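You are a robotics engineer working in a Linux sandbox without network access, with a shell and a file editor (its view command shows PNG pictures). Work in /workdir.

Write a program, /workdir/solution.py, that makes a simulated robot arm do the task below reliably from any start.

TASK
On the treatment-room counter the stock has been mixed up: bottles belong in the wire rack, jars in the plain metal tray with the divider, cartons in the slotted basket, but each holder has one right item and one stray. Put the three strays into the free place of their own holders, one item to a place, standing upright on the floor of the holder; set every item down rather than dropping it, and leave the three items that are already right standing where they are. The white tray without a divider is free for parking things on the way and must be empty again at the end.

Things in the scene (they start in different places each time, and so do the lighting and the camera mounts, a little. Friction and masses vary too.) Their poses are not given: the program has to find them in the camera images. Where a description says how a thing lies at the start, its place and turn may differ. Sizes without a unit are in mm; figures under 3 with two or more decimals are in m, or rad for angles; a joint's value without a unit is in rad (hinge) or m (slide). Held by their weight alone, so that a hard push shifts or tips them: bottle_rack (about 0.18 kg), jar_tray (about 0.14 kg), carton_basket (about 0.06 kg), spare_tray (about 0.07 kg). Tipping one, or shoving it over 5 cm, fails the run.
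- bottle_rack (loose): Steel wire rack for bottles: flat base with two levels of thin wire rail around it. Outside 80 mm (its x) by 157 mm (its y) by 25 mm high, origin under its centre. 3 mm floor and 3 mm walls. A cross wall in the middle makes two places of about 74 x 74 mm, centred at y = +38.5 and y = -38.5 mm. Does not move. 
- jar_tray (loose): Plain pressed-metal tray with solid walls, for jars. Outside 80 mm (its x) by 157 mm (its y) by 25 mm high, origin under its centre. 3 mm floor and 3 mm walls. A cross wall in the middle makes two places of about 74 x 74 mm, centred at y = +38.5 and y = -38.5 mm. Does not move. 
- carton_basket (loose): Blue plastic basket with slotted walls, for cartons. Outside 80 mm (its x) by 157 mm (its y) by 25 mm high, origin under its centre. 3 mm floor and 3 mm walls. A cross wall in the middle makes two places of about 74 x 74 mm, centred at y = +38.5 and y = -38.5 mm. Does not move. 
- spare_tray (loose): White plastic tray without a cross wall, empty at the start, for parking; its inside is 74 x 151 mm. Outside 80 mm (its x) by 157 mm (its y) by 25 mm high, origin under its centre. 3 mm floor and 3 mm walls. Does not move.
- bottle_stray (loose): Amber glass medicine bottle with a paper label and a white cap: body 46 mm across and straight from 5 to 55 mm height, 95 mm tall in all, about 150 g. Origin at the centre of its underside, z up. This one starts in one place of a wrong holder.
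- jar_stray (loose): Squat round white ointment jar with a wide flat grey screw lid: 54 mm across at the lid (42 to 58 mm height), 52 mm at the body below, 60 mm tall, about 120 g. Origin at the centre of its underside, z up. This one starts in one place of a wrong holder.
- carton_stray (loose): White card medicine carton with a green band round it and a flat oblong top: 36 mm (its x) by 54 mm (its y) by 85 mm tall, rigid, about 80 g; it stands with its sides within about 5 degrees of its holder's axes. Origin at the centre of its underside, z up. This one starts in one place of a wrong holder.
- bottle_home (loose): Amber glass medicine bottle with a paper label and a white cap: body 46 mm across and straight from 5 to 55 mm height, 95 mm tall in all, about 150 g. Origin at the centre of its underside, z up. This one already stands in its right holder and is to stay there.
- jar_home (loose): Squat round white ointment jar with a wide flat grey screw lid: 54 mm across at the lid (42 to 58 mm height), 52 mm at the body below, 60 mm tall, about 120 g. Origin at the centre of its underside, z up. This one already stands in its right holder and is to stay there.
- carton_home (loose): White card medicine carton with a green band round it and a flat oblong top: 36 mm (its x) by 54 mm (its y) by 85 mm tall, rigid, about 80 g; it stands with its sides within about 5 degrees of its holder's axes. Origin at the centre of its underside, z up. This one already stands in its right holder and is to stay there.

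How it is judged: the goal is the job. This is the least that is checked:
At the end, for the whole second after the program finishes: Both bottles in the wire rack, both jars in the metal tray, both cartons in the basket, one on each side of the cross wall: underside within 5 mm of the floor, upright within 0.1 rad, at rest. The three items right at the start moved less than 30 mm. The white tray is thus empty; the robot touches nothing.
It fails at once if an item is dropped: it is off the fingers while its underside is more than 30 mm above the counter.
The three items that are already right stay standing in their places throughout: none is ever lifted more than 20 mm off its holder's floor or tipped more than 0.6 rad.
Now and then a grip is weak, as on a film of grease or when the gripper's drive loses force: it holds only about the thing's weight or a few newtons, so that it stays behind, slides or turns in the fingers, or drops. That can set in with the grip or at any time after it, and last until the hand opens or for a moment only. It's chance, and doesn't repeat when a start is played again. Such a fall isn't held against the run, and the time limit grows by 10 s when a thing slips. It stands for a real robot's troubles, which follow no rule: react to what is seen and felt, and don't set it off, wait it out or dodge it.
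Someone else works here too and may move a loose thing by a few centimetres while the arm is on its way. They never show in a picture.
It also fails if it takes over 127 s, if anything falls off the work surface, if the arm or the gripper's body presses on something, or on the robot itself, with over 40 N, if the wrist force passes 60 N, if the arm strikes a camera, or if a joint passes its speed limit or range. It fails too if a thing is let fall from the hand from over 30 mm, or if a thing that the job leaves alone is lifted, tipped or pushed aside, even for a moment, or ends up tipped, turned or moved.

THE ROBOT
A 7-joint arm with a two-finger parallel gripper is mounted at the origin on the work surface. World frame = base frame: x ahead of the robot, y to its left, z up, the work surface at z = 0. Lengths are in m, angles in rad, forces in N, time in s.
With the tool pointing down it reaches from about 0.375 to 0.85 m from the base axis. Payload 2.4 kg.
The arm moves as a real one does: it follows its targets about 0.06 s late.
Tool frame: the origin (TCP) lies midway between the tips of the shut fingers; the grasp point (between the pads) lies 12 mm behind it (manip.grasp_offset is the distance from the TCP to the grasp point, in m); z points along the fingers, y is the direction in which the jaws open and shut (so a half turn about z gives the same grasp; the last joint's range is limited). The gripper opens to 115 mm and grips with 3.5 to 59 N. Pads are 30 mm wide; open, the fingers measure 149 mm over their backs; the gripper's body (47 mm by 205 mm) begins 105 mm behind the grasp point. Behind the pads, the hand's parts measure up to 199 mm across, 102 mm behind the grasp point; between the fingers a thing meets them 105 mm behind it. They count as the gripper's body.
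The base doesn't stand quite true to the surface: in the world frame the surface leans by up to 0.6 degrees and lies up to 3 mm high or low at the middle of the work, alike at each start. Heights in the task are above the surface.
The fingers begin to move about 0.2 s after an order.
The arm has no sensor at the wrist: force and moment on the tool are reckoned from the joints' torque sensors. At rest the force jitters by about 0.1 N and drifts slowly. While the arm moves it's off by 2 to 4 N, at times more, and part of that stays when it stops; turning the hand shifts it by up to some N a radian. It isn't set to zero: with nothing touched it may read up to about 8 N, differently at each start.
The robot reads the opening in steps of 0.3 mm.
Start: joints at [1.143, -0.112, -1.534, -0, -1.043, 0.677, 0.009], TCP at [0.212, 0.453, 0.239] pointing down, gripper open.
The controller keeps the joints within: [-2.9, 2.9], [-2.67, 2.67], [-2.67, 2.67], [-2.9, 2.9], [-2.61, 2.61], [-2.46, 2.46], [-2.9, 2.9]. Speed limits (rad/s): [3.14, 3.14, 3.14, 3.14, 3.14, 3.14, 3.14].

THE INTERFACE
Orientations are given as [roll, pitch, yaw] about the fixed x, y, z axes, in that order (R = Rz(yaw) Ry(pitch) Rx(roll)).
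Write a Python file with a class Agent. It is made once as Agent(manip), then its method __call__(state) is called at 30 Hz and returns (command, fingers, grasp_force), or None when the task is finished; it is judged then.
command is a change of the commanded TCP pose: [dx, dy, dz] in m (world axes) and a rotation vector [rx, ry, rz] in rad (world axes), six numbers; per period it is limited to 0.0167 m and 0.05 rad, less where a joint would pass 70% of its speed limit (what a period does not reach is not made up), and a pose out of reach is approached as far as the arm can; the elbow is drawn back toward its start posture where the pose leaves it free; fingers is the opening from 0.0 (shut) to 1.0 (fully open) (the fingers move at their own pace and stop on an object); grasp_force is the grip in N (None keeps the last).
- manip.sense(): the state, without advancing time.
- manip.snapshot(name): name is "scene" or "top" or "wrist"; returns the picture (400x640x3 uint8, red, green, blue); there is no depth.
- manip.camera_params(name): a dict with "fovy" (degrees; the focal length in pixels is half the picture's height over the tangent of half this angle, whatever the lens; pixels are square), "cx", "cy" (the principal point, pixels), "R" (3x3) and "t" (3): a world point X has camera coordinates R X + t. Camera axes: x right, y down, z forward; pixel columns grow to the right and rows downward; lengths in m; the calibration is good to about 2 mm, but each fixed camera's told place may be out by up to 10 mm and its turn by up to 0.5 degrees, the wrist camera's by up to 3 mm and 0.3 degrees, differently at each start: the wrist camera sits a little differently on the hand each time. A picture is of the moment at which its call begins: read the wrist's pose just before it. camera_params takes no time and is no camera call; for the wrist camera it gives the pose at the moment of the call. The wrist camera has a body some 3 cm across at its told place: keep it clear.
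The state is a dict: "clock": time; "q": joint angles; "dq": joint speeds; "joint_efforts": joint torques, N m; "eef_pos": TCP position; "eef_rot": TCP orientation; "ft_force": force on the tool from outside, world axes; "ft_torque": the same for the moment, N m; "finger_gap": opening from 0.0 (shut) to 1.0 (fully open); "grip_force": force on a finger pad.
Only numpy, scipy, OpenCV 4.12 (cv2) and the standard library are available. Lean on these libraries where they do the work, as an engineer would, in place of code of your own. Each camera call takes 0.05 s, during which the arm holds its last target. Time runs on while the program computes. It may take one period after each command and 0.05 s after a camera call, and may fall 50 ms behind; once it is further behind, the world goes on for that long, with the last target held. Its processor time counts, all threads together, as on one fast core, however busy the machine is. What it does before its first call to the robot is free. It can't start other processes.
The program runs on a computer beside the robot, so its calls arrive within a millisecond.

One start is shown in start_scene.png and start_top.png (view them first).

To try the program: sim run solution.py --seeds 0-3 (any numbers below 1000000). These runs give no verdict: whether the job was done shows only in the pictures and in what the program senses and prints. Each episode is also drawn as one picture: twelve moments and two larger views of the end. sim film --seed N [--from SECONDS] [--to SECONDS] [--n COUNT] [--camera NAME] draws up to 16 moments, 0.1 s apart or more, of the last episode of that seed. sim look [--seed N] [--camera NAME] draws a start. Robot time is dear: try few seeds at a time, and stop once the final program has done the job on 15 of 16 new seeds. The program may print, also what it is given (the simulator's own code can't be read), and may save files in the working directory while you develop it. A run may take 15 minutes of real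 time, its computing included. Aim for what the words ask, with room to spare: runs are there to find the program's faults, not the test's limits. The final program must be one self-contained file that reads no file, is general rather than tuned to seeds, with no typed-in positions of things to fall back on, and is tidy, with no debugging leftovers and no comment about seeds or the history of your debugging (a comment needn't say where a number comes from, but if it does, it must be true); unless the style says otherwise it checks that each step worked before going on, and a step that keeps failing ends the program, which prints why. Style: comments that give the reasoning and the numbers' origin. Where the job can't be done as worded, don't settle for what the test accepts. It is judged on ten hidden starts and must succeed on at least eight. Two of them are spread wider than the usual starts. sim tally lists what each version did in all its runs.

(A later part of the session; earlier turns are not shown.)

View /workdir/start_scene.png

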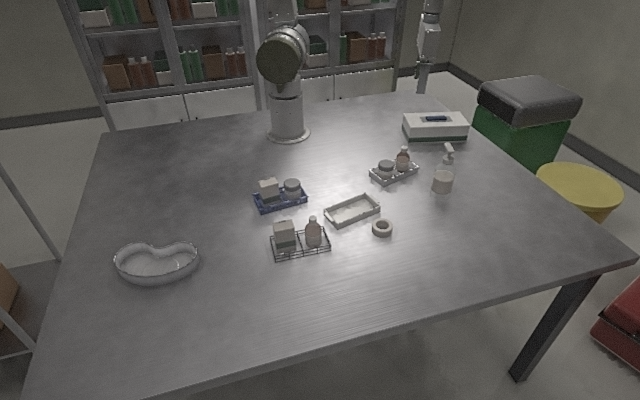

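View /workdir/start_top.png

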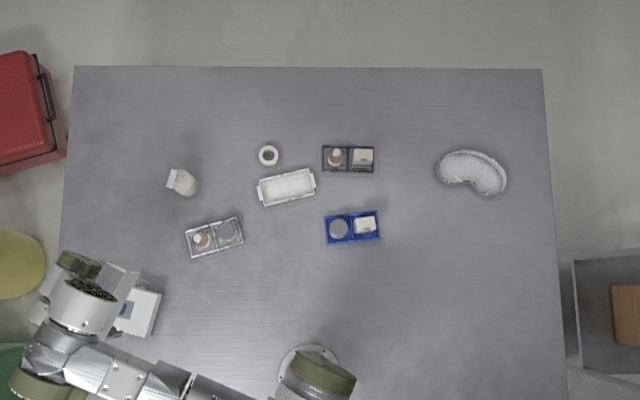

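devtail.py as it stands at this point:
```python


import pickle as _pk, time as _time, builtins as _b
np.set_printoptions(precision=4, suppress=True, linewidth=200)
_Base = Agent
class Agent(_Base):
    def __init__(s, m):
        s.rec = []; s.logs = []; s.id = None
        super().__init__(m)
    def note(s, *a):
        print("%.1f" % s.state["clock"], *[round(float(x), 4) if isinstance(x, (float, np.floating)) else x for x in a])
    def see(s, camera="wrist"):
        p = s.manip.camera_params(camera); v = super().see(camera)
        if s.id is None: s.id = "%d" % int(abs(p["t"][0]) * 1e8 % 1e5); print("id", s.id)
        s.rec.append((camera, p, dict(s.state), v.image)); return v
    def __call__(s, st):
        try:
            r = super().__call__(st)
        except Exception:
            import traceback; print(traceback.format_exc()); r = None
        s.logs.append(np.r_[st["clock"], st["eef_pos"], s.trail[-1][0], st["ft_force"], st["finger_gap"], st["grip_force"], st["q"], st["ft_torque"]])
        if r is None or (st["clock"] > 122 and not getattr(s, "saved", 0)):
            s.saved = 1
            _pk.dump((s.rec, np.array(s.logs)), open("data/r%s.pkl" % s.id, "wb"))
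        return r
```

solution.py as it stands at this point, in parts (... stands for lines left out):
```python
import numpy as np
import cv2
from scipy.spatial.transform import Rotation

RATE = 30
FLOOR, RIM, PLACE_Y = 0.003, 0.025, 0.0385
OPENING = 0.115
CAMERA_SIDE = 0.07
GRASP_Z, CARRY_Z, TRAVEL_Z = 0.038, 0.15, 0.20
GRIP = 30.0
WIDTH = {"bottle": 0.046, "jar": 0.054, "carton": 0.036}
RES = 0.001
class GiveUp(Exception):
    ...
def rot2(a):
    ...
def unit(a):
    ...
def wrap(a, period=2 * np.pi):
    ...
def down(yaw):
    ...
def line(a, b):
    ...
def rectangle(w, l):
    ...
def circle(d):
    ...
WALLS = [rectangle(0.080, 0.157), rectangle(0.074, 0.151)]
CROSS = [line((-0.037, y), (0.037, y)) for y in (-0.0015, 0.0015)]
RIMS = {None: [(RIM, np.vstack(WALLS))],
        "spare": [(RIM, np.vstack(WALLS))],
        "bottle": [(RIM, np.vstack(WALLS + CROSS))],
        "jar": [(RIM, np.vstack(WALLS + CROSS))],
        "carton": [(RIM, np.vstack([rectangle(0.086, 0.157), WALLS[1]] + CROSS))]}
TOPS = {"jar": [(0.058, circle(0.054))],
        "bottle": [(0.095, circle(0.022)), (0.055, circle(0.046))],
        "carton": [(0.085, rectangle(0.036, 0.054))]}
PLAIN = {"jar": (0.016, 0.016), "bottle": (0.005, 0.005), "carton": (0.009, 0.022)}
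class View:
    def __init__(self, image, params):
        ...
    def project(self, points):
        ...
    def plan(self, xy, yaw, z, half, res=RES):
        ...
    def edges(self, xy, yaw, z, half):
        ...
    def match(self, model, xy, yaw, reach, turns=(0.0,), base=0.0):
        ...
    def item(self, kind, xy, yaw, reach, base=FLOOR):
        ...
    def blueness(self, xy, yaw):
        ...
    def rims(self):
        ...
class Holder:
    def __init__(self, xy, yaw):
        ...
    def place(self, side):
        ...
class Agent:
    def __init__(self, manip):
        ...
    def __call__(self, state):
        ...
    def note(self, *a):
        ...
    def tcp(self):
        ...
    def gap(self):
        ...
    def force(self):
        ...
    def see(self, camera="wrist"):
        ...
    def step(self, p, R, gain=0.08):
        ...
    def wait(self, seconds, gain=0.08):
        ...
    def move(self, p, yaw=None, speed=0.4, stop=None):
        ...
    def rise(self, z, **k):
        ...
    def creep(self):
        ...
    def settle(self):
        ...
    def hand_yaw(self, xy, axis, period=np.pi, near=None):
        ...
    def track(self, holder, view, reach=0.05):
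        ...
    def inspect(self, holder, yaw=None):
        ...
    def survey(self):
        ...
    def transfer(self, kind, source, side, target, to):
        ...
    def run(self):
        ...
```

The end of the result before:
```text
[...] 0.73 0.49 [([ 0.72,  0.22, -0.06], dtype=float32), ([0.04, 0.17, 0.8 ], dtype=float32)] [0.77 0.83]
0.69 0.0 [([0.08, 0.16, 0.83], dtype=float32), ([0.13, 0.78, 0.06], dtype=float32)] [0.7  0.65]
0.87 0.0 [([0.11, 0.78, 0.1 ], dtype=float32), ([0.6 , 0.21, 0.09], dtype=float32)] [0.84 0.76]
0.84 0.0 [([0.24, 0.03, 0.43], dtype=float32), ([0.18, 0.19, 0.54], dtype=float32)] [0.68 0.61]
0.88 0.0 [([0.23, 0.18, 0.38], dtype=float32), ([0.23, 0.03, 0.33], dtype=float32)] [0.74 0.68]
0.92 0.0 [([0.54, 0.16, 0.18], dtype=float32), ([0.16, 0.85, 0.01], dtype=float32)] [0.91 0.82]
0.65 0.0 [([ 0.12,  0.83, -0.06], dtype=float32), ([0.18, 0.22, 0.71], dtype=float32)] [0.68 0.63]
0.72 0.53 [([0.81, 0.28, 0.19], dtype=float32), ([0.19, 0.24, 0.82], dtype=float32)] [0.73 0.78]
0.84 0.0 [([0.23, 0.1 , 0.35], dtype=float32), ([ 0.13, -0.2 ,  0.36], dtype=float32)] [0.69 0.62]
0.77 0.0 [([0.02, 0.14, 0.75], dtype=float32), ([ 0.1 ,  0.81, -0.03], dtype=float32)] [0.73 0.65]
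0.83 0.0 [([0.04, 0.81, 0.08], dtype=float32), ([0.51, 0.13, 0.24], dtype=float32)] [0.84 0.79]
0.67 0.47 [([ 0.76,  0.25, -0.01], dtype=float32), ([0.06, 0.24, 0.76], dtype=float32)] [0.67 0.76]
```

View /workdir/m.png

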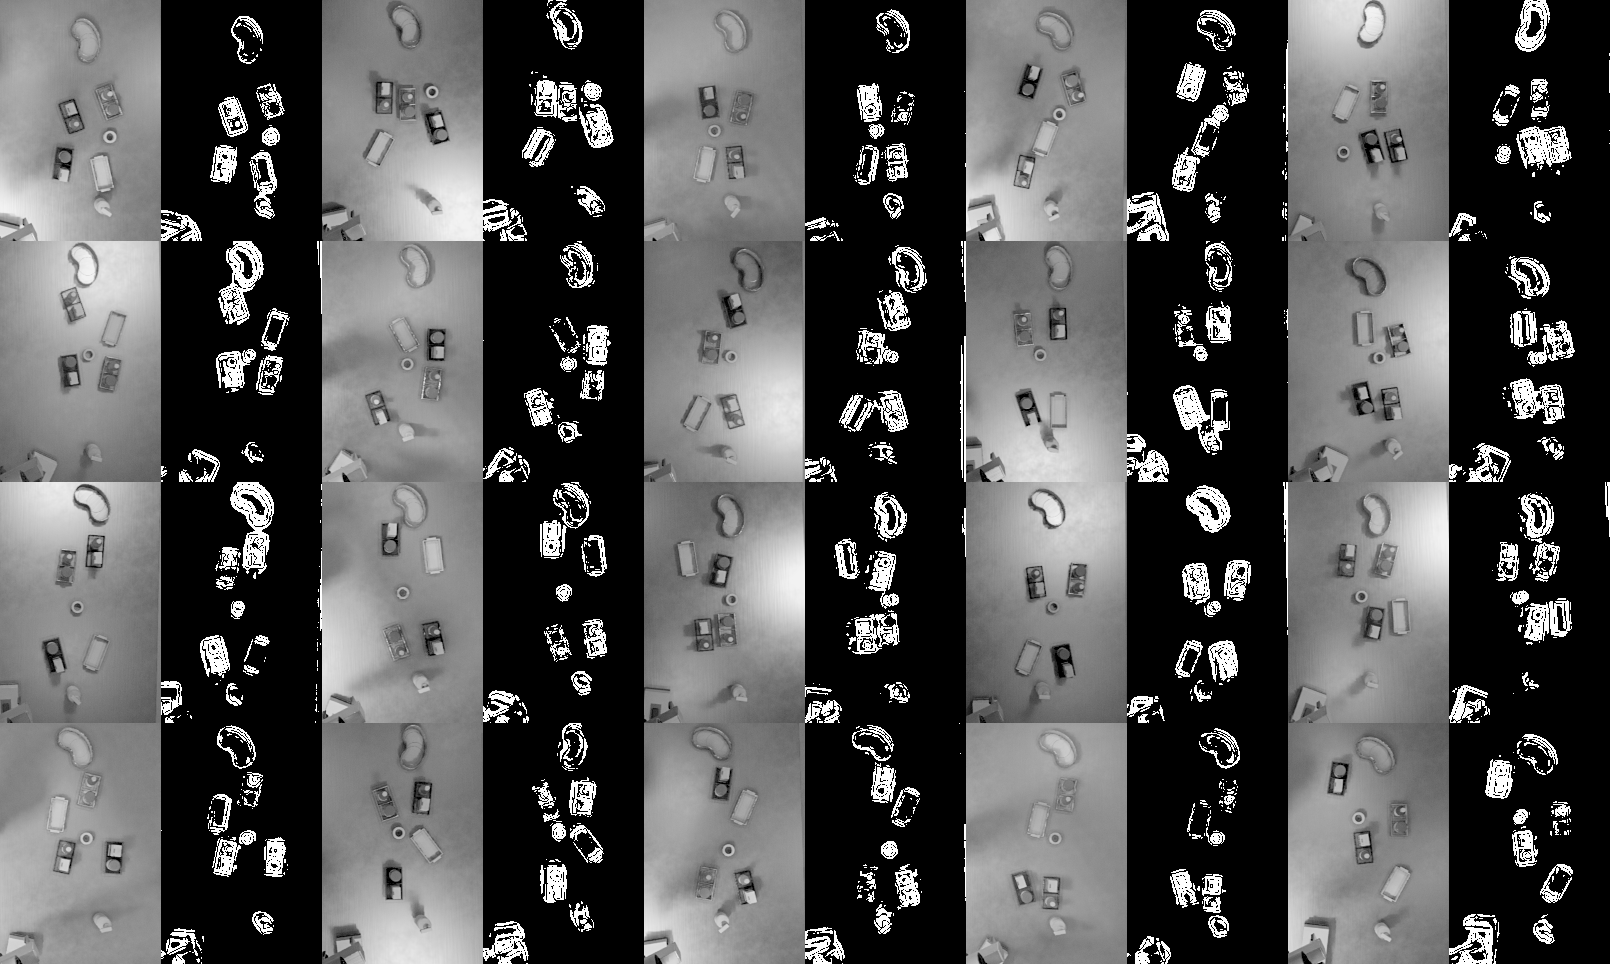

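```bash
cd /workdir; cat > solution.py <<'E'
"""Sort the three strays into their own holders.

The strays form a ring (each stands in the place another one needs), so one is
parked in the white tray, the other two move up, and the parked one follows.

The top camera (3 mm a pixel, up to 20 mm off) only says roughly where the
holders are. Everything the hand does is aimed with the wrist camera, by matching
the known outlines of rims and item tops, and is aimed again just before the hand
goes down, since things may have been moved. Items are set down by touch.

Lengths are in m, angles in rad, forces in N.
"""
import cv2
import numpy as np
from scipy.spatial.transform import Rotation

# ---- Given in the task ----
RATE = 30
FLOOR, RIM, PLACE_Y = 0.003, 0.025, 0.0385
OPENING = 0.115
FINGER = 0.017              # thickness: (149 mm over the backs - 115 mm opening) / 2
PAD = 0.030
WIDTH = {"bottle": 0.046, "jar": 0.054, "carton": 0.036}
CARTON_LENGTH = 0.054

# ---- Chosen ----
CAMERA_SIDE = 0.07          # camera_params puts the wrist camera this far along tool -x
HANG = 0.035                # TCP above the item's underside: fingertips 13 mm over the rim,
                            # which covers the counter's lean and offset (6 mm together)
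HOVER_Z = 0.12              # fingertips 20 mm over the tallest item (98 mm)
CARRY_BASE = 0.115          # a carried item's underside, likewise over the tallest item
TRAVEL_Z = 0.20             # empty hand: over the pump bottle (triangulated: about 0.175)
PLAY = 0.024                # jaws this much wider than the item: twice the aiming error a side
GRIP = 30.0                 # 20 times the heaviest item's weight; all items are rigid
RES = 0.001                 # plan views for matching: about one wrist pixel
TRIES = 3

# Match scores that count as seen, about midway between the scores of true and
# false matches in recorded wrist pictures. Tray corners resemble a carton's top.
SEEN = {"bottle": 0.5, "jar": 0.38, "carton": 0.6}
RIM_SEEN = 0.4


class GiveUp(Exception):
    """The job cannot go on; the message says why."""


class Retry(Exception):
    """A step failed and left the hand empty: look again and start the move anew."""


def rot2(a):
    return np.array([[np.cos(a), -np.sin(a)], [np.sin(a), np.cos(a)]])


def unit(a):
    return np.array([np.cos(a), np.sin(a)])


def wrap(a, period):
    return (a + period / 2) % period - period / 2


def dist(a, b):
    return np.linalg.norm(a - b, axis=-1)


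def turns(limit, step):
    return np.radians(np.arange(-limit, limit + step / 2, step))


# ---------------------------------------------------------------- outlines
# An outline is an array of rows (x, y, direction of the edge's normal), one per
# mm. A model is a list of (height, outline).

def line(a, b):
    a, b = np.array(a, float), np.array(b, float)
    n = int(dist(a, b) / RES)
    points = a + (b - a) * ((np.arange(n) + 0.5) / n)[:, None]
    return np.c_[points, np.full(n, np.arctan2(*(b - a)[::-1]) + np.pi / 2)]


def corners(w, l):
    return np.array([[1, 1], [-1, 1], [-1, -1], [1, -1]]) * [w / 2, l / 2]


def polygon(points):
    return np.vstack([line(a, b) for a, b in zip(points, np.roll(points, -1, 0))])


def circle(d):
    a = np.linspace(0, 2 * np.pi, int(np.pi * d / RES), endpoint=False)
    return np.c_[d / 2 * unit(a).T, a]


def rim(width=0.080, cross_wall=True):
    parts = [polygon(corners(width, 0.157)), polygon(corners(0.074, 0.151))]
    if cross_wall:
        parts += [line((-0.037, y), (0.037, y)) for y in (-0.0015, 0.0015)]
    return [(RIM, np.vstack(parts))]


# Holders are named after the items they are for. Measured in the pictures: the
# basket's lip is 86 mm wide and the bottle's cap 22 mm across.
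RIMS = {"spare": rim(cross_wall=False), "bottle": rim(), "jar": rim(), "carton": rim(0.086)}
TOPS = {"jar": [(0.058, circle(0.054))],
        "bottle": [(0.095, circle(0.022)), (0.055, circle(0.046))],
        "carton": [(0.085, polygon(corners(0.036, 0.054)))]}
# Half sizes of the patch in the middle of each top that has no edges.
PLAIN = {"jar": (0.016, 0.016), "bottle": (0.005, 0.005), "carton": (0.009, 0.022)}


class View:
    """A picture with its camera. Matches are returned as (score, xy, yaw)."""

    # Brightness, red-blue and green-magenta, from log colours so that contrast is
    # the same in light and shade. Colour counts double: shadows leave it alone.
    OPPONENT = np.array([[1 / 3, 1 / 3, 1 / 3], [2, 0, -2], [-1, 2, -1]])

    def __init__(self, image, params):
        self.image = image
        self.colour = cv2.transform(np.log(image.astype(np.float32) + 20), self.OPPONENT)
        self.colour[..., 1:] = cv2.GaussianBlur(self.colour[..., 1:], (0, 0), 1)
        f = image.shape[0] / 2 / np.tan(np.radians(params["fovy"]) / 2)
        self.K = np.array([[f, 0, params["cx"]], [0, f, params["cy"]], [0, 0, 1]])
        self.R, self.t = np.array(params["R"]), np.array(params["t"])

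    def plan(self, xy, yaw, z, half, res=RES):
        """The level plane at height z around xy, to scale. Things at that height
        have their true shape in it, so finding them is a 2-D correlation."""
        n = np.round(np.array(half) / res).astype(int)
        to_world = np.zeros((3, 3))
        to_world[:2, :2] = rot2(yaw) * res
        to_world[:, 2] = np.r_[xy - rot2(yaw) @ (n * res), z]
        H = self.R @ to_world
        H[:, 2] += self.t
        return cv2.warpPerspective(self.colour, self.K @ H, tuple(2 * n + 1),
                                   flags=cv2.INTER_LINEAR | cv2.WARP_INVERSE_MAP,
                                   borderMode=cv2.BORDER_REPLICATE)

    def edges(self, xy, yaw, z, half):
        """Edge directions as (cos, sin) of the doubled angle, so it does not matter
        which side is brighter. Length 1 for any clear edge, near 0 for noise."""
        P = self.plan(xy, yaw, z, half)
        gx, gy = cv2.Sobel(P, -1, 1, 0, scale=1 / 8), cv2.Sobel(P, -1, 0, 1, scale=1 / 8)
        xx, yy, mixed = (cv2.transform(a, np.ones((1, 3))) for a in (gx * gx, gy * gy, gx * gy))
        norm = xx + yy + 0.025 ** 2
        return cv2.merge([(xx - yy) / norm, 2 * mixed / norm])

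    def match(self, model, xy, yaw, reach, angles=(0.0,), base=0.0, avoid=()):
        """Best pose of a model standing at height base, within reach of xy and not
        at a point in avoid. The score is about the share of its outline that shows."""
        extent = np.max([np.abs(o[:, :2] @ rot2(a).T).max(0) for _, o in model for a in angles], 0)
        m, r = np.ceil(extent / RES).astype(int) + 1, int(round(reach / RES))
        fields = [self.edges(xy, yaw, base + z, (m + r) * RES) for z, _ in model]
        spots = xy + np.mgrid[-r:r + 1, -r:r + 1].T * RES @ rot2(yaw).T
        allowed = np.ones(spots.shape[:2], np.uint8)
        for point in avoid:
            allowed[dist(spots, point) < 0.03] = 0
        best = (-1.0, xy, yaw)
        for a in angles:
            scores = 0
            for field, (_, outline) in zip(fields, model):
                template = np.zeros((2 * m[1] + 1, 2 * m[0] + 1, 2), np.float32)
                i, j = (np.round(outline[:, :2] @ rot2(a).T / RES).astype(int) + m).T
                np.add.at(template, (j, i), unit(2 * (outline[:, 2] + a)).T / len(outline))
                scores = scores + cv2.matchTemplate(field, template, cv2.TM_CCORR) / len(model)
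            _, score, _, (i, j) = cv2.minMaxLoc(scores, allowed)
            if score > best[0]:
                best = (score, spots[j, i], yaw + a)
        return best

    def upright(self, kind, xy, yaw, reach, base=FLOOR, avoid=()):
        """Match a standing item. Edges where its top should be plain count against it."""
        angles = (0.0,)
        if kind == "carton":
            _, xy, yaw = self.match(TOPS[kind], xy, yaw, reach, turns(90, 5), base, avoid)
            reach, angles = 0.003, turns(4, 1)
        score, xy, yaw = self.match(TOPS[kind], xy, yaw, reach, angles, base, avoid)
        inside = self.edges(xy, yaw, base + TOPS[kind][0][0], PLAIN[kind])
        return score - np.linalg.norm(inside, axis=2).mean(), xy, yaw

    def blueness(self, xy, yaw):
        return np.mean(self.plan(xy, yaw, RIM, (0.04, 0.078), 0.002)[..., 1] < -0.6)

    def rims(self):
        """Poses of holder-sized rectangles within the arm's reach, best first."""
        res, middle, found = 0.003, np.array([0.55, 0.0]), []
        weights = np.array([[1, 0.15, 0.15]])
        for yaw in np.radians(np.arange(-90, 90, 4)):
            P = self.plan(middle, yaw, RIM, (0.51, 0.51), res)
            gx, gy = (cv2.blur(cv2.transform(np.abs(cv2.Sobel(P, -1, *d, scale=1 / 8)), weights), k)
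                      for d, k in (((1, 0), (3, 1)), ((0, 1), (1, 3))))
            e = (gx - gy) / (gx + gy + 0.03)
            # At 3 mm a pixel the walls are 49 and 23 pixels long between the corners and
            # 13 and 26 from the centre. The roots favour four fair walls over two sharp ones.
            sides = np.sqrt(np.maximum(cv2.blur(e, (1, 49)), 0))
            ends = np.sqrt(np.maximum(cv2.blur(-e, (23, 1)), 0))
            score = sum(np.roll(sides, 13 * s, 1) + np.roll(ends, 26 * s, 0) for s in (1, -1)) / 4
            peaks = (score == cv2.dilate(score, np.ones((9, 9)))) & (score > 0.4)
            for row, column in zip(*np.nonzero(peaks)):
                xy = middle + rot2(yaw) @ ((np.array([column, row]) - len(P) // 2) * res)
                if 0.33 < np.hypot(*xy) < 0.88 and xy[0] > 0.2:
                    found.append((score[row, column], xy, yaw))
        kept, boxes = [], []
        for _, xy, yaw in sorted(found, key=lambda f: -f[0]):
            box = (tuple(xy * 1000), (70, 147), np.degrees(yaw))
            if all(cv2.rotatedRectangleIntersection(box, b)[0] == cv2.INTERSECT_NONE for b in boxes):
                kept.append((xy, yaw))
                boxes.append(box)
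        return kept


class Counter:
    """How much bare counter there is around each point, from the top camera.
    Things have sharp edges; shadows and glare are soft and drop out of a band-pass."""

    MIDDLE, HALF, CELL = np.array([0.55, 0.0]), np.array([0.4, 0.6]), 0.005

    def __init__(self, view):
        P = view.plan(self.MIDDLE, 0, RIM, self.HALF, self.CELL)[..., 0]
        bare = np.abs(cv2.GaussianBlur(P, (0, 0), 0.7) - cv2.GaussianBlur(P, (0, 0), 2.5)) < 0.05
        self.map = cv2.distanceTransform(bare.astype(np.uint8), cv2.DIST_L2, 5) * self.CELL

    def room(self, xy):
        cell = np.round((xy - self.MIDDLE + self.HALF) / self.CELL).astype(int)
        cell = np.clip(cell, 0, np.array(self.map.shape[::-1]) - 1)
        return self.map[cell[..., 1], cell[..., 0]]


# ---------------------------------------------------------------- the stock

class Holder:
    def __init__(self, xy, yaw):
        self.xy, self.yaw = xy, yaw
        self.kind = "spare"     # until its items show otherwise
        self.side = 0           # the sign of y of the place that changes hands
        self.home = None        # the right item's (xy, yaw) in the holder's frame

    def world(self, local):
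        return self.xy + np.asarray(local) @ rot2(self.yaw).T

    def local(self, xy):
        return (xy - self.xy) @ rot2(self.yaw)

    @property
    def slot(self):
        return self.world([0, self.side * PLACE_Y])

    def holds(self, xy):
        """Whether an item centred at xy is in the slot: 19 mm is the most play there
        is, and the white tray is one place long longer each way."""
        play = np.array([0.019, 0.019 if self.side else 0.019 + PLACE_Y])
        return np.all(np.abs(self.local(xy) - [0, self.side * PLACE_Y]) <= play)

    def track(self, view, reach=0.06):
        """Update the pose from a wrist picture; False if the holder does not show.
        A held item hides part of the rim, so the right item's top is matched too."""
        model = list(RIMS[self.kind])
        if self.home:
            xy, yaw = self.home
            model += [(FLOOR + z, np.c_[o[:, :2] @ rot2(yaw).T + xy, o[:, 2] + yaw])
                      for z, o in TOPS[self.kind][:1]]
        _, xy, yaw = view.match(model, self.xy, self.yaw, reach, turns(20, 2))
        score, xy, yaw = view.match(model, xy, yaw, 0.004, turns(1.5, 0.5))
        self.score = score
        if score > RIM_SEEN:
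            self.xy, self.yaw = xy, yaw
        return score > RIM_SEEN


class Stray:
    def __init__(self, kind, xy, yaw, holder):
        self.kind, self.xy, self.yaw = kind, xy, yaw
        self.holder = holder    # None while it is in no holder's slot
        self.done = False       # set down in its own holder and seen standing there
        self.failures = 0

    @property
    def base(self):
        return FLOOR if self.holder else 0.0


# ---------------------------------------------------------------- the robot

class Arm:
    """Motion as generators that yield one command a period.

    A pose is (x, y, z, yaw, lean): the tool points down, its x axis along yaw,
    and is then turned by lean about the direction in which the jaws shut."""

    def __init__(self, manip, state):
        self.manip, self.state = manip, state
        self.opening = OPENING
        self.trail = [np.r_[state["eef_pos"], state["eef_rot"][2], 0.0]] * 3

    @property
    def pose(self):
        return self.trail[-1].copy()

    @property
    def tcp(self):
        return np.array(self.state["eef_pos"])

    @property
    def gap(self):
        return self.state["finger_gap"] * OPENING

    @property
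    def push(self):
        return self.state["ft_force"][2]

    @staticmethod
    def rotation(pose):
        return Rotation.from_euler("ZXY", [pose[3], np.pi, pose[4]])

    def see(self, camera="wrist"):
        params = self.manip.camera_params(camera)
        return View(self.manip.snapshot(camera), params)

    def yaw_for(self, xy, yaw, period=np.pi, near=None):
        """Of the yaws that equal yaw up to period, the one nearest to near that the last
        joint allows at xy (its angle is bearing - yaw - pi, limit 2.9), or None."""
        middle = np.arctan2(xy[1], xy[0]) - np.pi
        near = self.pose[3] if near is None else near
        options = middle + wrap(yaw - middle, period) + period * np.arange(-1, 2)
        return min(options[np.abs(options - middle) < 2.7], key=lambda y: abs(y - near), default=None)

    def step(self, pose, gain=0.08):
        """Commands are relative and the arm sags, so a share of the error against the
        pose asked for two periods ago (the arm's lag) is added. Gain 0 in contact."""
        then, last = self.trail[0], self.trail[-1]
        actual = Rotation.from_euler("xyz", self.state["eef_rot"])
        error = np.r_[then[:3] - self.tcp, (self.rotation(then) * actual.inv()).as_rotvec()]
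        change = np.r_[(pose - last)[:3], (self.rotation(pose) * self.rotation(last).inv()).as_rotvec()]
        self.trail = self.trail[1:] + [pose]
        yield change + gain * error, self.opening / OPENING, GRIP

    def wait(self, seconds, until=None, gain=0.0):
        for _ in range(int(seconds * RATE)):
            yield from self.step(self.pose, gain)
            if until and until():
                return True
        return False

    def settle(self):
        yield from self.wait(0.15, gain=0.1)
        yield from self.wait(0.6, lambda: dist(self.tcp, self.pose[:3]) < 0.0015, 0.1)

    def follow(self, poses, speed, brake=None, halt=None):
        """Run along a line of poses; False if stopped early, gently by brake() or at
        once by halt(). Steady progress is smoothed by a window, which keeps the
        acceleration near 1 m/s2: the arm rings at more, and a weak grip would give."""
        poses = np.vstack([self.pose, poses])
        steps = np.diff(poses, axis=0)
        lengths = np.linalg.norm(steps[:, :3], axis=1)
        # 1.3 rad/s stays under the 0.05 rad that a period allows.
        times = np.r_[0, np.cumsum(np.maximum(lengths / speed, np.abs(steps[:, 3:]).sum(1) / 1.3) + 1e-6)]
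        ramp = int(RATE * np.clip(np.sqrt(2 * lengths.sum()), 0.25, max(0.4, 1.8 * speed)))
        n = max(int(np.ceil(times[-1] * RATE)), ramp)
        window = np.hanning(ramp + 2)[1:-1]
        progress, i, complete = np.zeros(ramp), 0, True
        while progress[0] < n:
            i = min(i + 1, n)
            progress = np.r_[progress[1:], i]
            t = np.average(progress, weights=window) / max(np.ceil(times[-1] * RATE), ramp) * times[-1]
            yield from self.step(np.array([np.interp(t, times, column) for column in poses.T]))
            if halt and halt():
                return False
            if complete and brake and brake():
                n, complete = i, False
        return complete

    def move(self, xy=None, z=None, yaw=None, lean=None, speed=0.35, **stops):
        goal = self.pose
        for index, value in ((slice(2), xy), (2, z), (3, yaw), (4, lean)):
            if value is not None:
                goal[index] = value
        return (yield from self.follow(goal, speed, **stops))

    def lift(self, z, **options):
        """Straight up. On reversing, the shoulder sticks while the other joints move;
        a quick start swung the hand 10 mm sideways, a 0.6 s creep under 3 mm."""
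        for _ in range(18):
            yield from self.step(self.pose + [0, 0, 0.02 / RATE, 0, 0])
        return (yield from self.move(z=max(z, self.pose[2]), **options))

    def lower(self, xy, z):
        """Down among things; False if the hand runs into one. The force reading is
        off by up to 4 N in motion, so twice that is taken as a collision."""
        before = self.push
        return (yield from self.move(xy, z, speed=0.07, halt=lambda: self.push > before + 8))

    def touch_down(self, expected, lowest, brake):
        """Creep down until something pushes back, or to the height lowest. Creeping, the
        force is steady to about 1 N. Near the expected height 3 N counts, since an item
        in a weak grip slides at about 4 N; higher up only a firm 6 N does."""
        pushes = []
        while self.tcp[2] > lowest and self.pose[2] > lowest - 0.005 and not brake():
            near = self.tcp[2] < expected + 0.007
            yield from self.step(self.pose - [0, 0, (0.018 if near else 0.03) / RATE, 0, 0], 0 if near else 0.06)
            pushes.append(self.push)
            if self.push - np.median(pushes[-15:]) > (3 if near else 6):
                return

    def open(self, width):
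        self.opening = min(width, OPENING)
        return (yield from self.wait(1.5, lambda: self.gap > self.opening - 0.002))

    def rest_fingers(self):
        """Wait until the fingers have stopped: on an item or on each other."""
        for _ in range(10):
            before = self.gap
            yield from self.wait(0.1)
            if abs(self.gap - before) < 0.0005:
                return

    def shut(self):
        self.opening = 0.0
        yield from self.wait(0.3)       # the fingers start 0.2 s after the order
        yield from self.rest_fingers()


class Hold:
    """An item in the hand: where it hangs, and whether that has changed."""

    def __init__(self, arm, item):
        self.arm, self.item = arm, item
        self.gap, self.force = arm.gap, arm.state["grip_force"]
        self.gripped_at = self.hang = arm.tcp[2] - item.base
        # The item's place is taken as the camera sees it, like the holder's, so the
        # camera's mounting error drops out when the one is put into the other.
        yaw = arm.pose[3]
        self.twist = wrap(item.yaw - yaw + np.pi / 4, np.pi / 2) - np.pi / 4
        self.twist = item.yaw - yaw - self.twist
        _, xy, _ = arm.see().match(TOPS[item.kind], arm.tcp[:2], yaw + self.twist, 0.012, base=item.base)
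        self.offset = (xy - arm.tcp[:2]) @ rot2(yaw)

    @property
    def slide(self):
        return self.hang - self.gripped_at

    def disturbed(self):
        """Both readings are steady to a step of 0.3 mm and 0.1 N in a sound grip."""
        return abs(self.arm.gap - self.gap) > 0.0015 or abs(self.arm.state["grip_force"] - self.force) > 1.5

    def check(self):
        """Make sure the item is still held and measure how low it hangs. The camera
        looks at it from the side, so a slide shifts its top in the picture."""
        arm = self.arm
        if self.disturbed():
            yield from arm.rest_fingers()
        self.gap, self.force = arm.gap, arm.state["grip_force"]
        if self.gap < 0.008:            # thinner than any part of an item
            raise Retry(f"the {self.item.kind} slipped out of the fingers")
        view, tcp, yaw = arm.see(), arm.tcp, arm.pose[3]
        hangs = self.gripped_at + np.arange(0, 0.063, 0.003)
        scores = [view.match(TOPS[self.item.kind], tcp[:2] + rot2(yaw) @ self.offset, yaw + self.twist,
                             0.001, base=tcp[2] - hang)[0] for hang in hangs]
        self.scores = scores
        self.hang = hangs[np.argmax(scores)]
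        return view


class Agent:
    def __init__(self, manip):
        cv2.setNumThreads(1)            # all threads' time counts
        self.manip = manip
        self.arm = None
        self.script = self.run()

    def __call__(self, state):
        self.arm = self.arm or Arm(self.manip, state)
        self.arm.state = state
        try:
            return next(self.script, None)
        except GiveUp as why:
            print("Stopped:", why)
            return None

    # ---- the job ----

    def run(self):
        yield from self.survey()
        while todo := [s for s in self.strays if not s.done]:
            # One that has fallen comes first. If none has a free place, park the
            # jar: it is the steadiest, and its grey lid shows well in the white tray.
            item = min(todo, key=lambda s: (s.holder is not None, self.target(s).kind == "spare",
                                            s.holder is self.target(s), s.kind != "jar"))
            try:
                yield from self.transfer(item)
            except Retry as why:
                item.failures += 1
                print("Failed:", why)
                yield from self.withdraw(item)
                if item.failures > TRIES:
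                    raise GiveUp(f"{item.failures} failures with the {item.kind}; the last: {why}")
                yield from self.search(item)
        print("Done: all three strays stand in their own holders.")

    def target(self, item):
        own = self.holders[item.kind]
        taken = any(s.holder is own for s in self.strays if s is not item)
        return self.holders["spare"] if taken else own

    def transfer(self, item):
        target = self.target(item)
        hold = yield from self.pick(item, target)
        yield from self.carry(hold, target)
        yield from self.set_down(hold, target)
        yield from self.withdraw(item)
        if not (self.locate(item, self.arm.see()) and item.holder is target):
            raise Retry(f"the {item.kind} is not standing where it was set down")
        item.done = target.kind == item.kind

    # ---- looking ----

    def look_at(self, xy, yaw, z=TRAVEL_Z):
        """A picture from straight above xy, where tall items hide least."""
        yaw = self.arm.yaw_for(xy, yaw + np.pi / 2)
        yield from self.arm.move(xy + CAMERA_SIDE * unit(yaw), z, yaw)
        yield from self.arm.wait(0.15, gain=0.08)
        return self.arm.see()

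    def survey(self):
        """Visit the top camera's candidates until the four holders are known."""
        top = self.arm.see("top")
        self.counter = Counter(top)
        rims = top.rims()
        # The best four from the arm's side onward, then the runners-up, then all once more.
        queue = [Holder(*r) for r in sorted(rims[:4], key=lambda r: -r[0][1]) + rims[4:6]]
        stocked, spare, blue = {}, None, {}
        for holder in queue * 2:
            if holder in stocked or holder is spare:
                continue
            view = yield from self.look_at(holder.xy, holder.yaw)
            if not holder.track(view):
                continue
            items = {}
            for side in (1, -1):
                fits = {k: view.upright(k, holder.world([0, side * PLACE_Y]), holder.yaw, 0.018) for k in TOPS}
                kind = max(fits, key=lambda k: fits[k][0] - SEEN[k])
                self.note("survey", holder.score, {k: round(float(f[0]), 2) for k, f in fits.items()})
                if fits[kind][0] > SEEN[kind]:
                    items[kind] = (side,) + fits[kind][1:]
            if len(items) == 2:
                stocked[holder], blue[holder] = items, view.blueness(holder.xy, holder.yaw)
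            elif spare is None and set(items) <= {"carton"} and holder.score > 0.6:
                spare = holder          # a stocked holder has at least one round item
            if spare and len(stocked) == 3:
                break
        else:
            raise GiveUp("could not find three stocked holders and the empty tray")
        if len({frozenset(items) for items in stocked.values()}) != 3:
            raise GiveUp("the items seen are not two of each kind")

        # The basket is the blue one. The twin of its stray stands in its right holder,
        # which tells the rack from the metal tray whatever the light.
        holder, kind = max(blue, key=blue.get), "carton"
        if kind not in stocked[holder]:
            raise GiveUp("no carton seen in the blue basket")
        self.holders, self.strays = {"spare": spare}, []
        while holder:
            items = stocked.pop(holder)
            _, xy, yaw = items.pop(kind)
            holder.kind, holder.home = kind, (holder.local(xy), yaw - holder.yaw)
            self.holders[kind] = holder
            kind, (holder.side, xy, yaw) = items.popitem()
            self.strays.append(Stray(kind, xy, yaw, holder))
            holder = next((h for h in stocked if kind in stocked[h]), None)

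    def others(self, item):
        """Where the other five items stand."""
        return np.array([h.world(h.home[0]) for h in self.holders.values() if h.home]
                        + [s.xy for s in self.strays if s is not item])

    def locate(self, item, view, reach=0.06):
        """Find the item standing near where it was, and note which slot that is."""
        if item.holder:
            local = item.holder.local(item.xy)
            item.holder.track(view)
            self.note("track", item.holder.kind, item.holder.score, item.holder.xy, item.holder.yaw)
            item.xy = item.holder.world(local)
        score, xy, yaw = view.upright(item.kind, item.xy, item.yaw, reach, item.base, self.others(item))
        self.note("locate", item.kind, score, xy, xy - item.xy)
        if score < SEEN[item.kind]:
            return False
        item.xy, item.yaw = xy, yaw
        item.holder = next((h for h in self.holders.values() if h.holds(xy)), None)
        return True

    def search(self, item):
        view = yield from self.look_at(item.xy, self.arm.pose[3] + np.pi / 2, 0.25)
        if not self.locate(item, view, 0.11):
            self.arm.see("top"), self.arm.see("scene")
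            raise GiveUp(f"the {item.kind} is not standing anywhere near")

    # ---- handling ----

    def jaw_yaw(self, item, xy, axis, square):
        """The hand yaw (up to a half turn) for an item at xy: jaws along axis, unless
        another way keeps the fingers clearer of the other items. Square: flat sides only."""
        def merit(turn):
            width = self.width(item, axis + turn - item.yaw) if square else WIDTH[item.kind]
            local = np.abs((self.others(item) - xy) @ rot2(axis + turn))
            outside = np.maximum(local - [(width + PLAY) / 2 + FINGER, PAD / 2], 0)
            # A neighbour is up to 27 mm in radius; 13 mm beyond that is room enough.
            return min(np.linalg.norm(outside, axis=1).min(), 0.04) - 0.004 * abs(turn)
        return axis + max((0, np.pi / 2) if square else turns(90, 15), key=merit) + np.pi / 2

    @staticmethod
    def width(item, jaws):
        """The item's width with the jaws at the given angle to its x axis."""
        return CARTON_LENGTH if item.kind == "carton" and abs(np.sin(jaws)) > 0.7 else WIDTH[item.kind]

    def pick(self, item, target):
        arm, square = self.arm, item.kind == "carton"
        # Of the two equal grasps, take the one that will put the camera over the
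        # target's other place: from there it sees most of the rim past the held item.
        near = arm.yaw_for(target.slot, target.yaw + target.side * np.pi / 2, 2 * np.pi) if target.side else None
        for z in (TRAVEL_Z,) + (HOVER_Z,) * TRIES:
            axis = item.yaw if square else (item.holder or target).yaw
            yaw = near = arm.yaw_for(item.xy, self.jaw_yaw(item, item.xy, axis, square), near=near)
            width = self.width(item, yaw + np.pi / 2 - item.yaw)
            arm.opening = width + PLAY
            yield from arm.move(item.xy, z, yaw)
            yield from arm.wait(0.15, gain=0.08)
            aimed = item.xy
            if not self.locate(item, arm.see()):
                raise Retry(f"the {item.kind} is not where it was")
            if z == HOVER_Z and dist(aimed, item.xy) < 0.006:
                break
        else:
            raise Retry(f"the {item.kind} keeps moving")
        if not (yield from arm.lower(item.xy, item.base + HANG)):
            raise Retry(f"the fingers met something on the way down to the {item.kind}")
        yield from arm.settle()
        yield from arm.shut()
        if abs(arm.gap - width) > 0.005 or arm.state["grip_force"] < GRIP / 3:
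            raise Retry(f"no sound grip on the {item.kind}")
        hold = Hold(arm, item)
        self.note("hold", arm.gap, hold.offset, hold.hang)
        source, item.holder = item.holder, None
        while not (yield from arm.lift(CARRY_BASE + hold.hang, speed=0.2, brake=hold.disturbed)):
            yield from hold.check()
        yield from hold.check()
        self.note("lifted", hold.slide, np.round(hold.scores[:8], 2))
        if hold.slide > 0.012:          # too little of it is left between the pads
            yield from self.land(hold, FLOOR if source else 0.0)
            item.holder = source
            raise Retry(f"the {item.kind} slid in the fingers and was put back")
        return hold

    def route(self, item, start, end):
        """A smooth curve, as far as may be over bare counter, where an item that slips
        lands flat, and least of all over other items. It stays among the holders, as
        the height of the things further out is not known."""
        outline = np.vstack([h.world(corners(0.12, 0.157)) for h in self.holders.values()] + [start, end])
        hull = ConvexHull(outline).equations
        bends = np.mgrid[-3:4, -2:3].reshape(2, -1).T * 0.06
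        a = (2 * start + end) / 3 + np.repeat(bends, len(bends), 0)
        b = (start + 2 * end) / 3 + np.tile(bends, (len(bends), 1))
        u = np.linspace(0, 1, 30)[:, None]
        curves = ((1 - u) ** 3 * start + 3 * u * (1 - u) ** 2 * a[:, None]
                  + 3 * u ** 2 * (1 - u) * b[:, None] + u ** 3 * end)
        points = curves[:, 1:]
        barred = ((points @ hull[:, :2].T + hull[:, 2]).max(-1) > 1e-6) | (np.linalg.norm(points, axis=-1) < 0.36)
        over_item = dist(points[:, :, None], self.others(item)).min(-1) < 0.06
        risk = 1 + 3 * (self.counter.room(points) < 0.025) + 6 * over_item + 100 * barred
        return points[np.argmin((risk * dist(points, curves[:, :-1])).sum(1))]

    def aim(self, hold, target):
        """The hand's (xy, yaw) that puts the held item in the middle of the slot."""
        item, yaw = hold.item, target.yaw + np.pi / 2
        if item.kind != "carton":
            yaw = self.jaw_yaw(item, target.slot, target.yaw, False)
        yaw = self.arm.yaw_for(target.slot, yaw)
        return target.slot - rot2(yaw) @ hold.offset, yaw

    def carry(self, hold, target):
        arm, item = self.arm, hold.item
        arrived = False
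        while not arrived:
            xy, yaw = self.aim(hold, target)
            path, pose = self.route(item, arm.pose[:2], xy), arm.pose
            poses = np.linspace(pose, np.r_[xy, pose[2], yaw, 0], len(path) + 1)[1:]
            poses[:, :2] = path

            def watch():
                if not hold.disturbed():
                    item.xy = arm.tcp[:2]       # the last place where it was surely held
                return hold.disturbed()
            arrived = yield from arm.follow(poses, 0.25, brake=watch)
            if not arrived:
                yield from hold.check()
                self.note("disturbed", hold.slide, hold.gap, hold.force)
                if pose[2] < CARRY_BASE + hold.hang - 0.008:
                    yield from arm.move(z=CARRY_BASE + hold.hang)

    def set_down(self, hold, target):
        arm, item = self.arm, hold.item
        low, setbacks = False, 0
        while setbacks <= TRIES:
            yield from arm.settle()
            item.xy = arm.tcp[:2]
            seen = target.track((yield from hold.check()))
            xy, yaw = self.aim(hold, target)
            self.note("aim", target.kind, target.score, xy - arm.pose[:2], yaw - arm.pose[3], hold.slide, max(hold.scores))
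            on_target = seen and dist(xy, arm.pose[:2]) < 0.008
            if on_target and not low:
                # The underside 12 mm over the rim, for a last look.
                yield from arm.move(xy, RIM + 0.012 + hold.hang, yaw, speed=0.15, brake=hold.disturbed)
                low = True
                continue
            if on_target:
                yield from arm.move(xy, yaw=yaw)
                if (yield from self.land(hold, FLOOR)):
                    item.xy, item.yaw, item.holder = target.slot, yaw + hold.twist, target
                    return
            # The holder has moved or the item met something: go up and aim afresh.
            setbacks += 1
            if low:
                yield from arm.lift(CARRY_BASE + hold.hang, speed=0.2)
            yield from arm.move(xy, yaw=yaw, speed=0.2)
            low = False
        raise GiveUp(f"cannot get the {item.kind} into its place; it is still in the hand")

    def land(self, hold, floor):
        """Lower the item onto the floor below and let go; False, still holding it, if it
        stops higher. A rim is 22 mm higher, the counter's lean at most 5 mm."""
        arm = self.arm
        for _ in range(TRIES):
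            yield from arm.touch_down(floor + hold.hang, floor + hold.gripped_at - 0.005, hold.disturbed)
            if arm.tcp[2] - hold.hang > floor + 0.009:
                felt = hold.disturbed()
                yield from hold.check()
                if arm.tcp[2] - hold.hang > floor + 0.009:
                    if felt:
                        continue
                    return False
            self.note("touch", arm.tcp, arm.tcp[2] - hold.hang - floor)
            yield from arm.open(max(hold.gap, WIDTH[hold.item.kind]) + PLAY)
            return True
        return False

    def withdraw(self, item):
        yield from self.arm.open(max(self.arm.opening, self.arm.gap + 0.01, WIDTH[item.kind] + PLAY))
        yield from self.arm.lift(TRAVEL_Z)
        yield from self.arm.wait(0.1, gain=0.08)
E
sed -i 's/^from scipy.spatial.transform import Rotation/from scipy.spatial import ConvexHull\n&/' solution.py
cat > devtail.py <<'E'


import pickle as _pk
np.set_printoptions(precision=4, suppress=True, linewidth=200)
_Base = Agent
REC = []; LOG = []; ID = []
_see = Arm.see
def _s(s, camera="wrist"):
    p = s.manip.camera_params(camera); v = _see(s, camera)
    if not ID: ID.append("%d" % int(abs(p["t"][0]) * 1e8 % 1e5)); print("id", ID[0])
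    REC.append((camera, p, dict(s.state), v.image)); return v
Arm.see = _s
INJECT = globals().get("INJECT")
class Agent(_Base):
    def note(s, *a):
        print("%.1f" % s.arm.state["clock"], *[round(float(x), 4) if isinstance(x, (float, np.floating)) else x for x in a])
    def __call__(s, st):
        try:
            r = super().__call__(st)
            if INJECT and r is not None: r = INJECT(s, st, r)
        except Exception:
            import traceback; print(traceback.format_exc()); r = None
        LOG.append(np.r_[st["clock"], st["eef_pos"], s.arm.trail[-1][:3], st["ft_force"], st["finger_gap"], st["grip_force"], st["q"], st["ft_torque"]])
        if r is None or (st["clock"] > 124 and not getattr(s, "saved", 0)):
            s.saved = 1
            _pk.dump((REC, np.array(LOG)), open("data/r%s.pkl" % ID[0], "wb"))
        return r
E
mkdir -p old; mv data/r*.pkl old/; cat solution.py devtail.py > dev.py; sim run dev.py --seeds 8
```

```text
seed 8: ran (43.0 s, 4.22 s of it while the program computed)
  peaks (forces smoothed over 0.04 s; joint_speed as a share of its limit): {'wrist_N': 11.47, 'joint_speed': 0.35}
  printed:
    id 78326
    2.1 survey 0.8695 {'jar': 0.23, 'bottle': 0.03, 'carton': 0.34}
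    2.1 survey 0.8695 {'jar': 0.29, 'bottle': 0.14, 'carton': 0.42}
    3.7 survey 0.761 {'jar': 0.18, 'bottle': 0.84, 'carton': -0.05}
    3.7 survey 0.761 {'jar': -0.03, 'bottle': 0.25, 'carton': 0.73}
    5.5 survey 0.7095 {'jar': 0.12, 'bottle': 0.15, 'carton': 0.78}
    5.5 survey 0.7095 {'jar': 0.78, 'bottle': 0.26, 'carton': 0.2}
    6.8 survey 0.8828 {'jar': 0.18, 'bottle': 0.78, 'carton': 0.01}
    6.8 survey 0.8828 {'jar': 0.53, 'bottle': 0.18, 'carton': 0.1}
    8.0 track carton 0.8086 [ 0.4501 -0.0799] -0.0873
    8.0 locate jar 0.6762 [ 0.4485 -0.1215] [-0.0031 -0.0007]
    9.1 track carton 0.8004 [ 0.4501 -0.0799] -0.0698
    9.1 locate jar 0.7064 [ 0.4482 -0.1214] [-0.001   0.0001]
    11.6 hold 0.0527 [ 0.001 -0.003] 0.0353
    13.2 lifted 0.0 [0.68 0.66 0.54 0.39 0.43 0.4  0.38 0.35]
    15.3 aim spare 0.6073 [-0.0012 -0.0007] -0.0175 0.0 0.6856
    16.4 aim spare 0.6922 [0.0003 0.001 ] 0.0175 0.0 0.6552
    18.3 touch [0.486  0.2012 0.0393] 0.001
    20.8 track spare 0.9227 [0.4837 0.2003] -0.2967
    20.8 locate jar 0.6632 [0.484  0.2013] [0.0003 0.001 ]
    22.3 track bottle 0.8062 [0.675  0.1144] 0.2007
    22.3 locate carton 0.7747 [0.6809 0.0753] [0. 0.]
    23.5 track bottle 0.7791 [0.675  0.1144] 0.2007
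    23.5 locate carton 0.3612 [0.6809 0.0753] [0. 0.]
    Failed: the carton is not where it was
    26.4 track bottle 0.8239 [0.675  0.1144] 0.2007
    26.4 locate carton 0.7957 [0.6809 0.0753] [0. 0.]
    27.6 track bottle 0.8266 [0.675  0.1144] 0.2094
    27.6 locate carton 0.8023 [0.6813 0.0754] [0. 0.]
    28.8 track bottle 0.7764 [0.675  0.1144] 0.2182
    28.8 locate carton 0.3933 [0.6805 0.0763] [-0.0011  0.0008]
    Failed: the carton is not where it was
    31.8 track bottle 0.8043 [0.674  0.1142] 0.192
    31.8 locate carton 0.7787 [0.6806 0.0752] [0.001  0.0002]
    33.0 track bottle 0.8176 [0.675  0.1144] 0.2094
    33.0 locate carton 0.7413 [0.6814 0.0744] [-0.0008 -0.0011]
    34.2 track bottle 0.7899 [0.675  0.1144] 0.2182
    34.2 locate carton 0.553 [0.6806 0.0753] [-0.0011  0.0008]
    Failed: the carton is not where it was
    37.2 track bottle 0.8185 [0.6741 0.1142] 0.192
    37.2 locate carton 0.7508 [0.6806 0.0752] [0.0008 0.0011]
    38.5 track bottle 0.8215 [0.675  0.1144] 0.2094
    38.5 locate carton 0.7325 [0.6813 0.0754] [-0.001  -0.0002]
    39.7 track bottle 0.7837 [0.675  0.1144] 0.2182
    39.7 locate carton 0.4288 [0.6808 0.0743] [-0.0008 -0.0011]
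    Failed: the carton is not where it was
    Stopped: 4 failures with the carton; the last: the carton is not where it was
seed 8 drawn, picture: /workdir/pics/film_13_8.png
1 run
```

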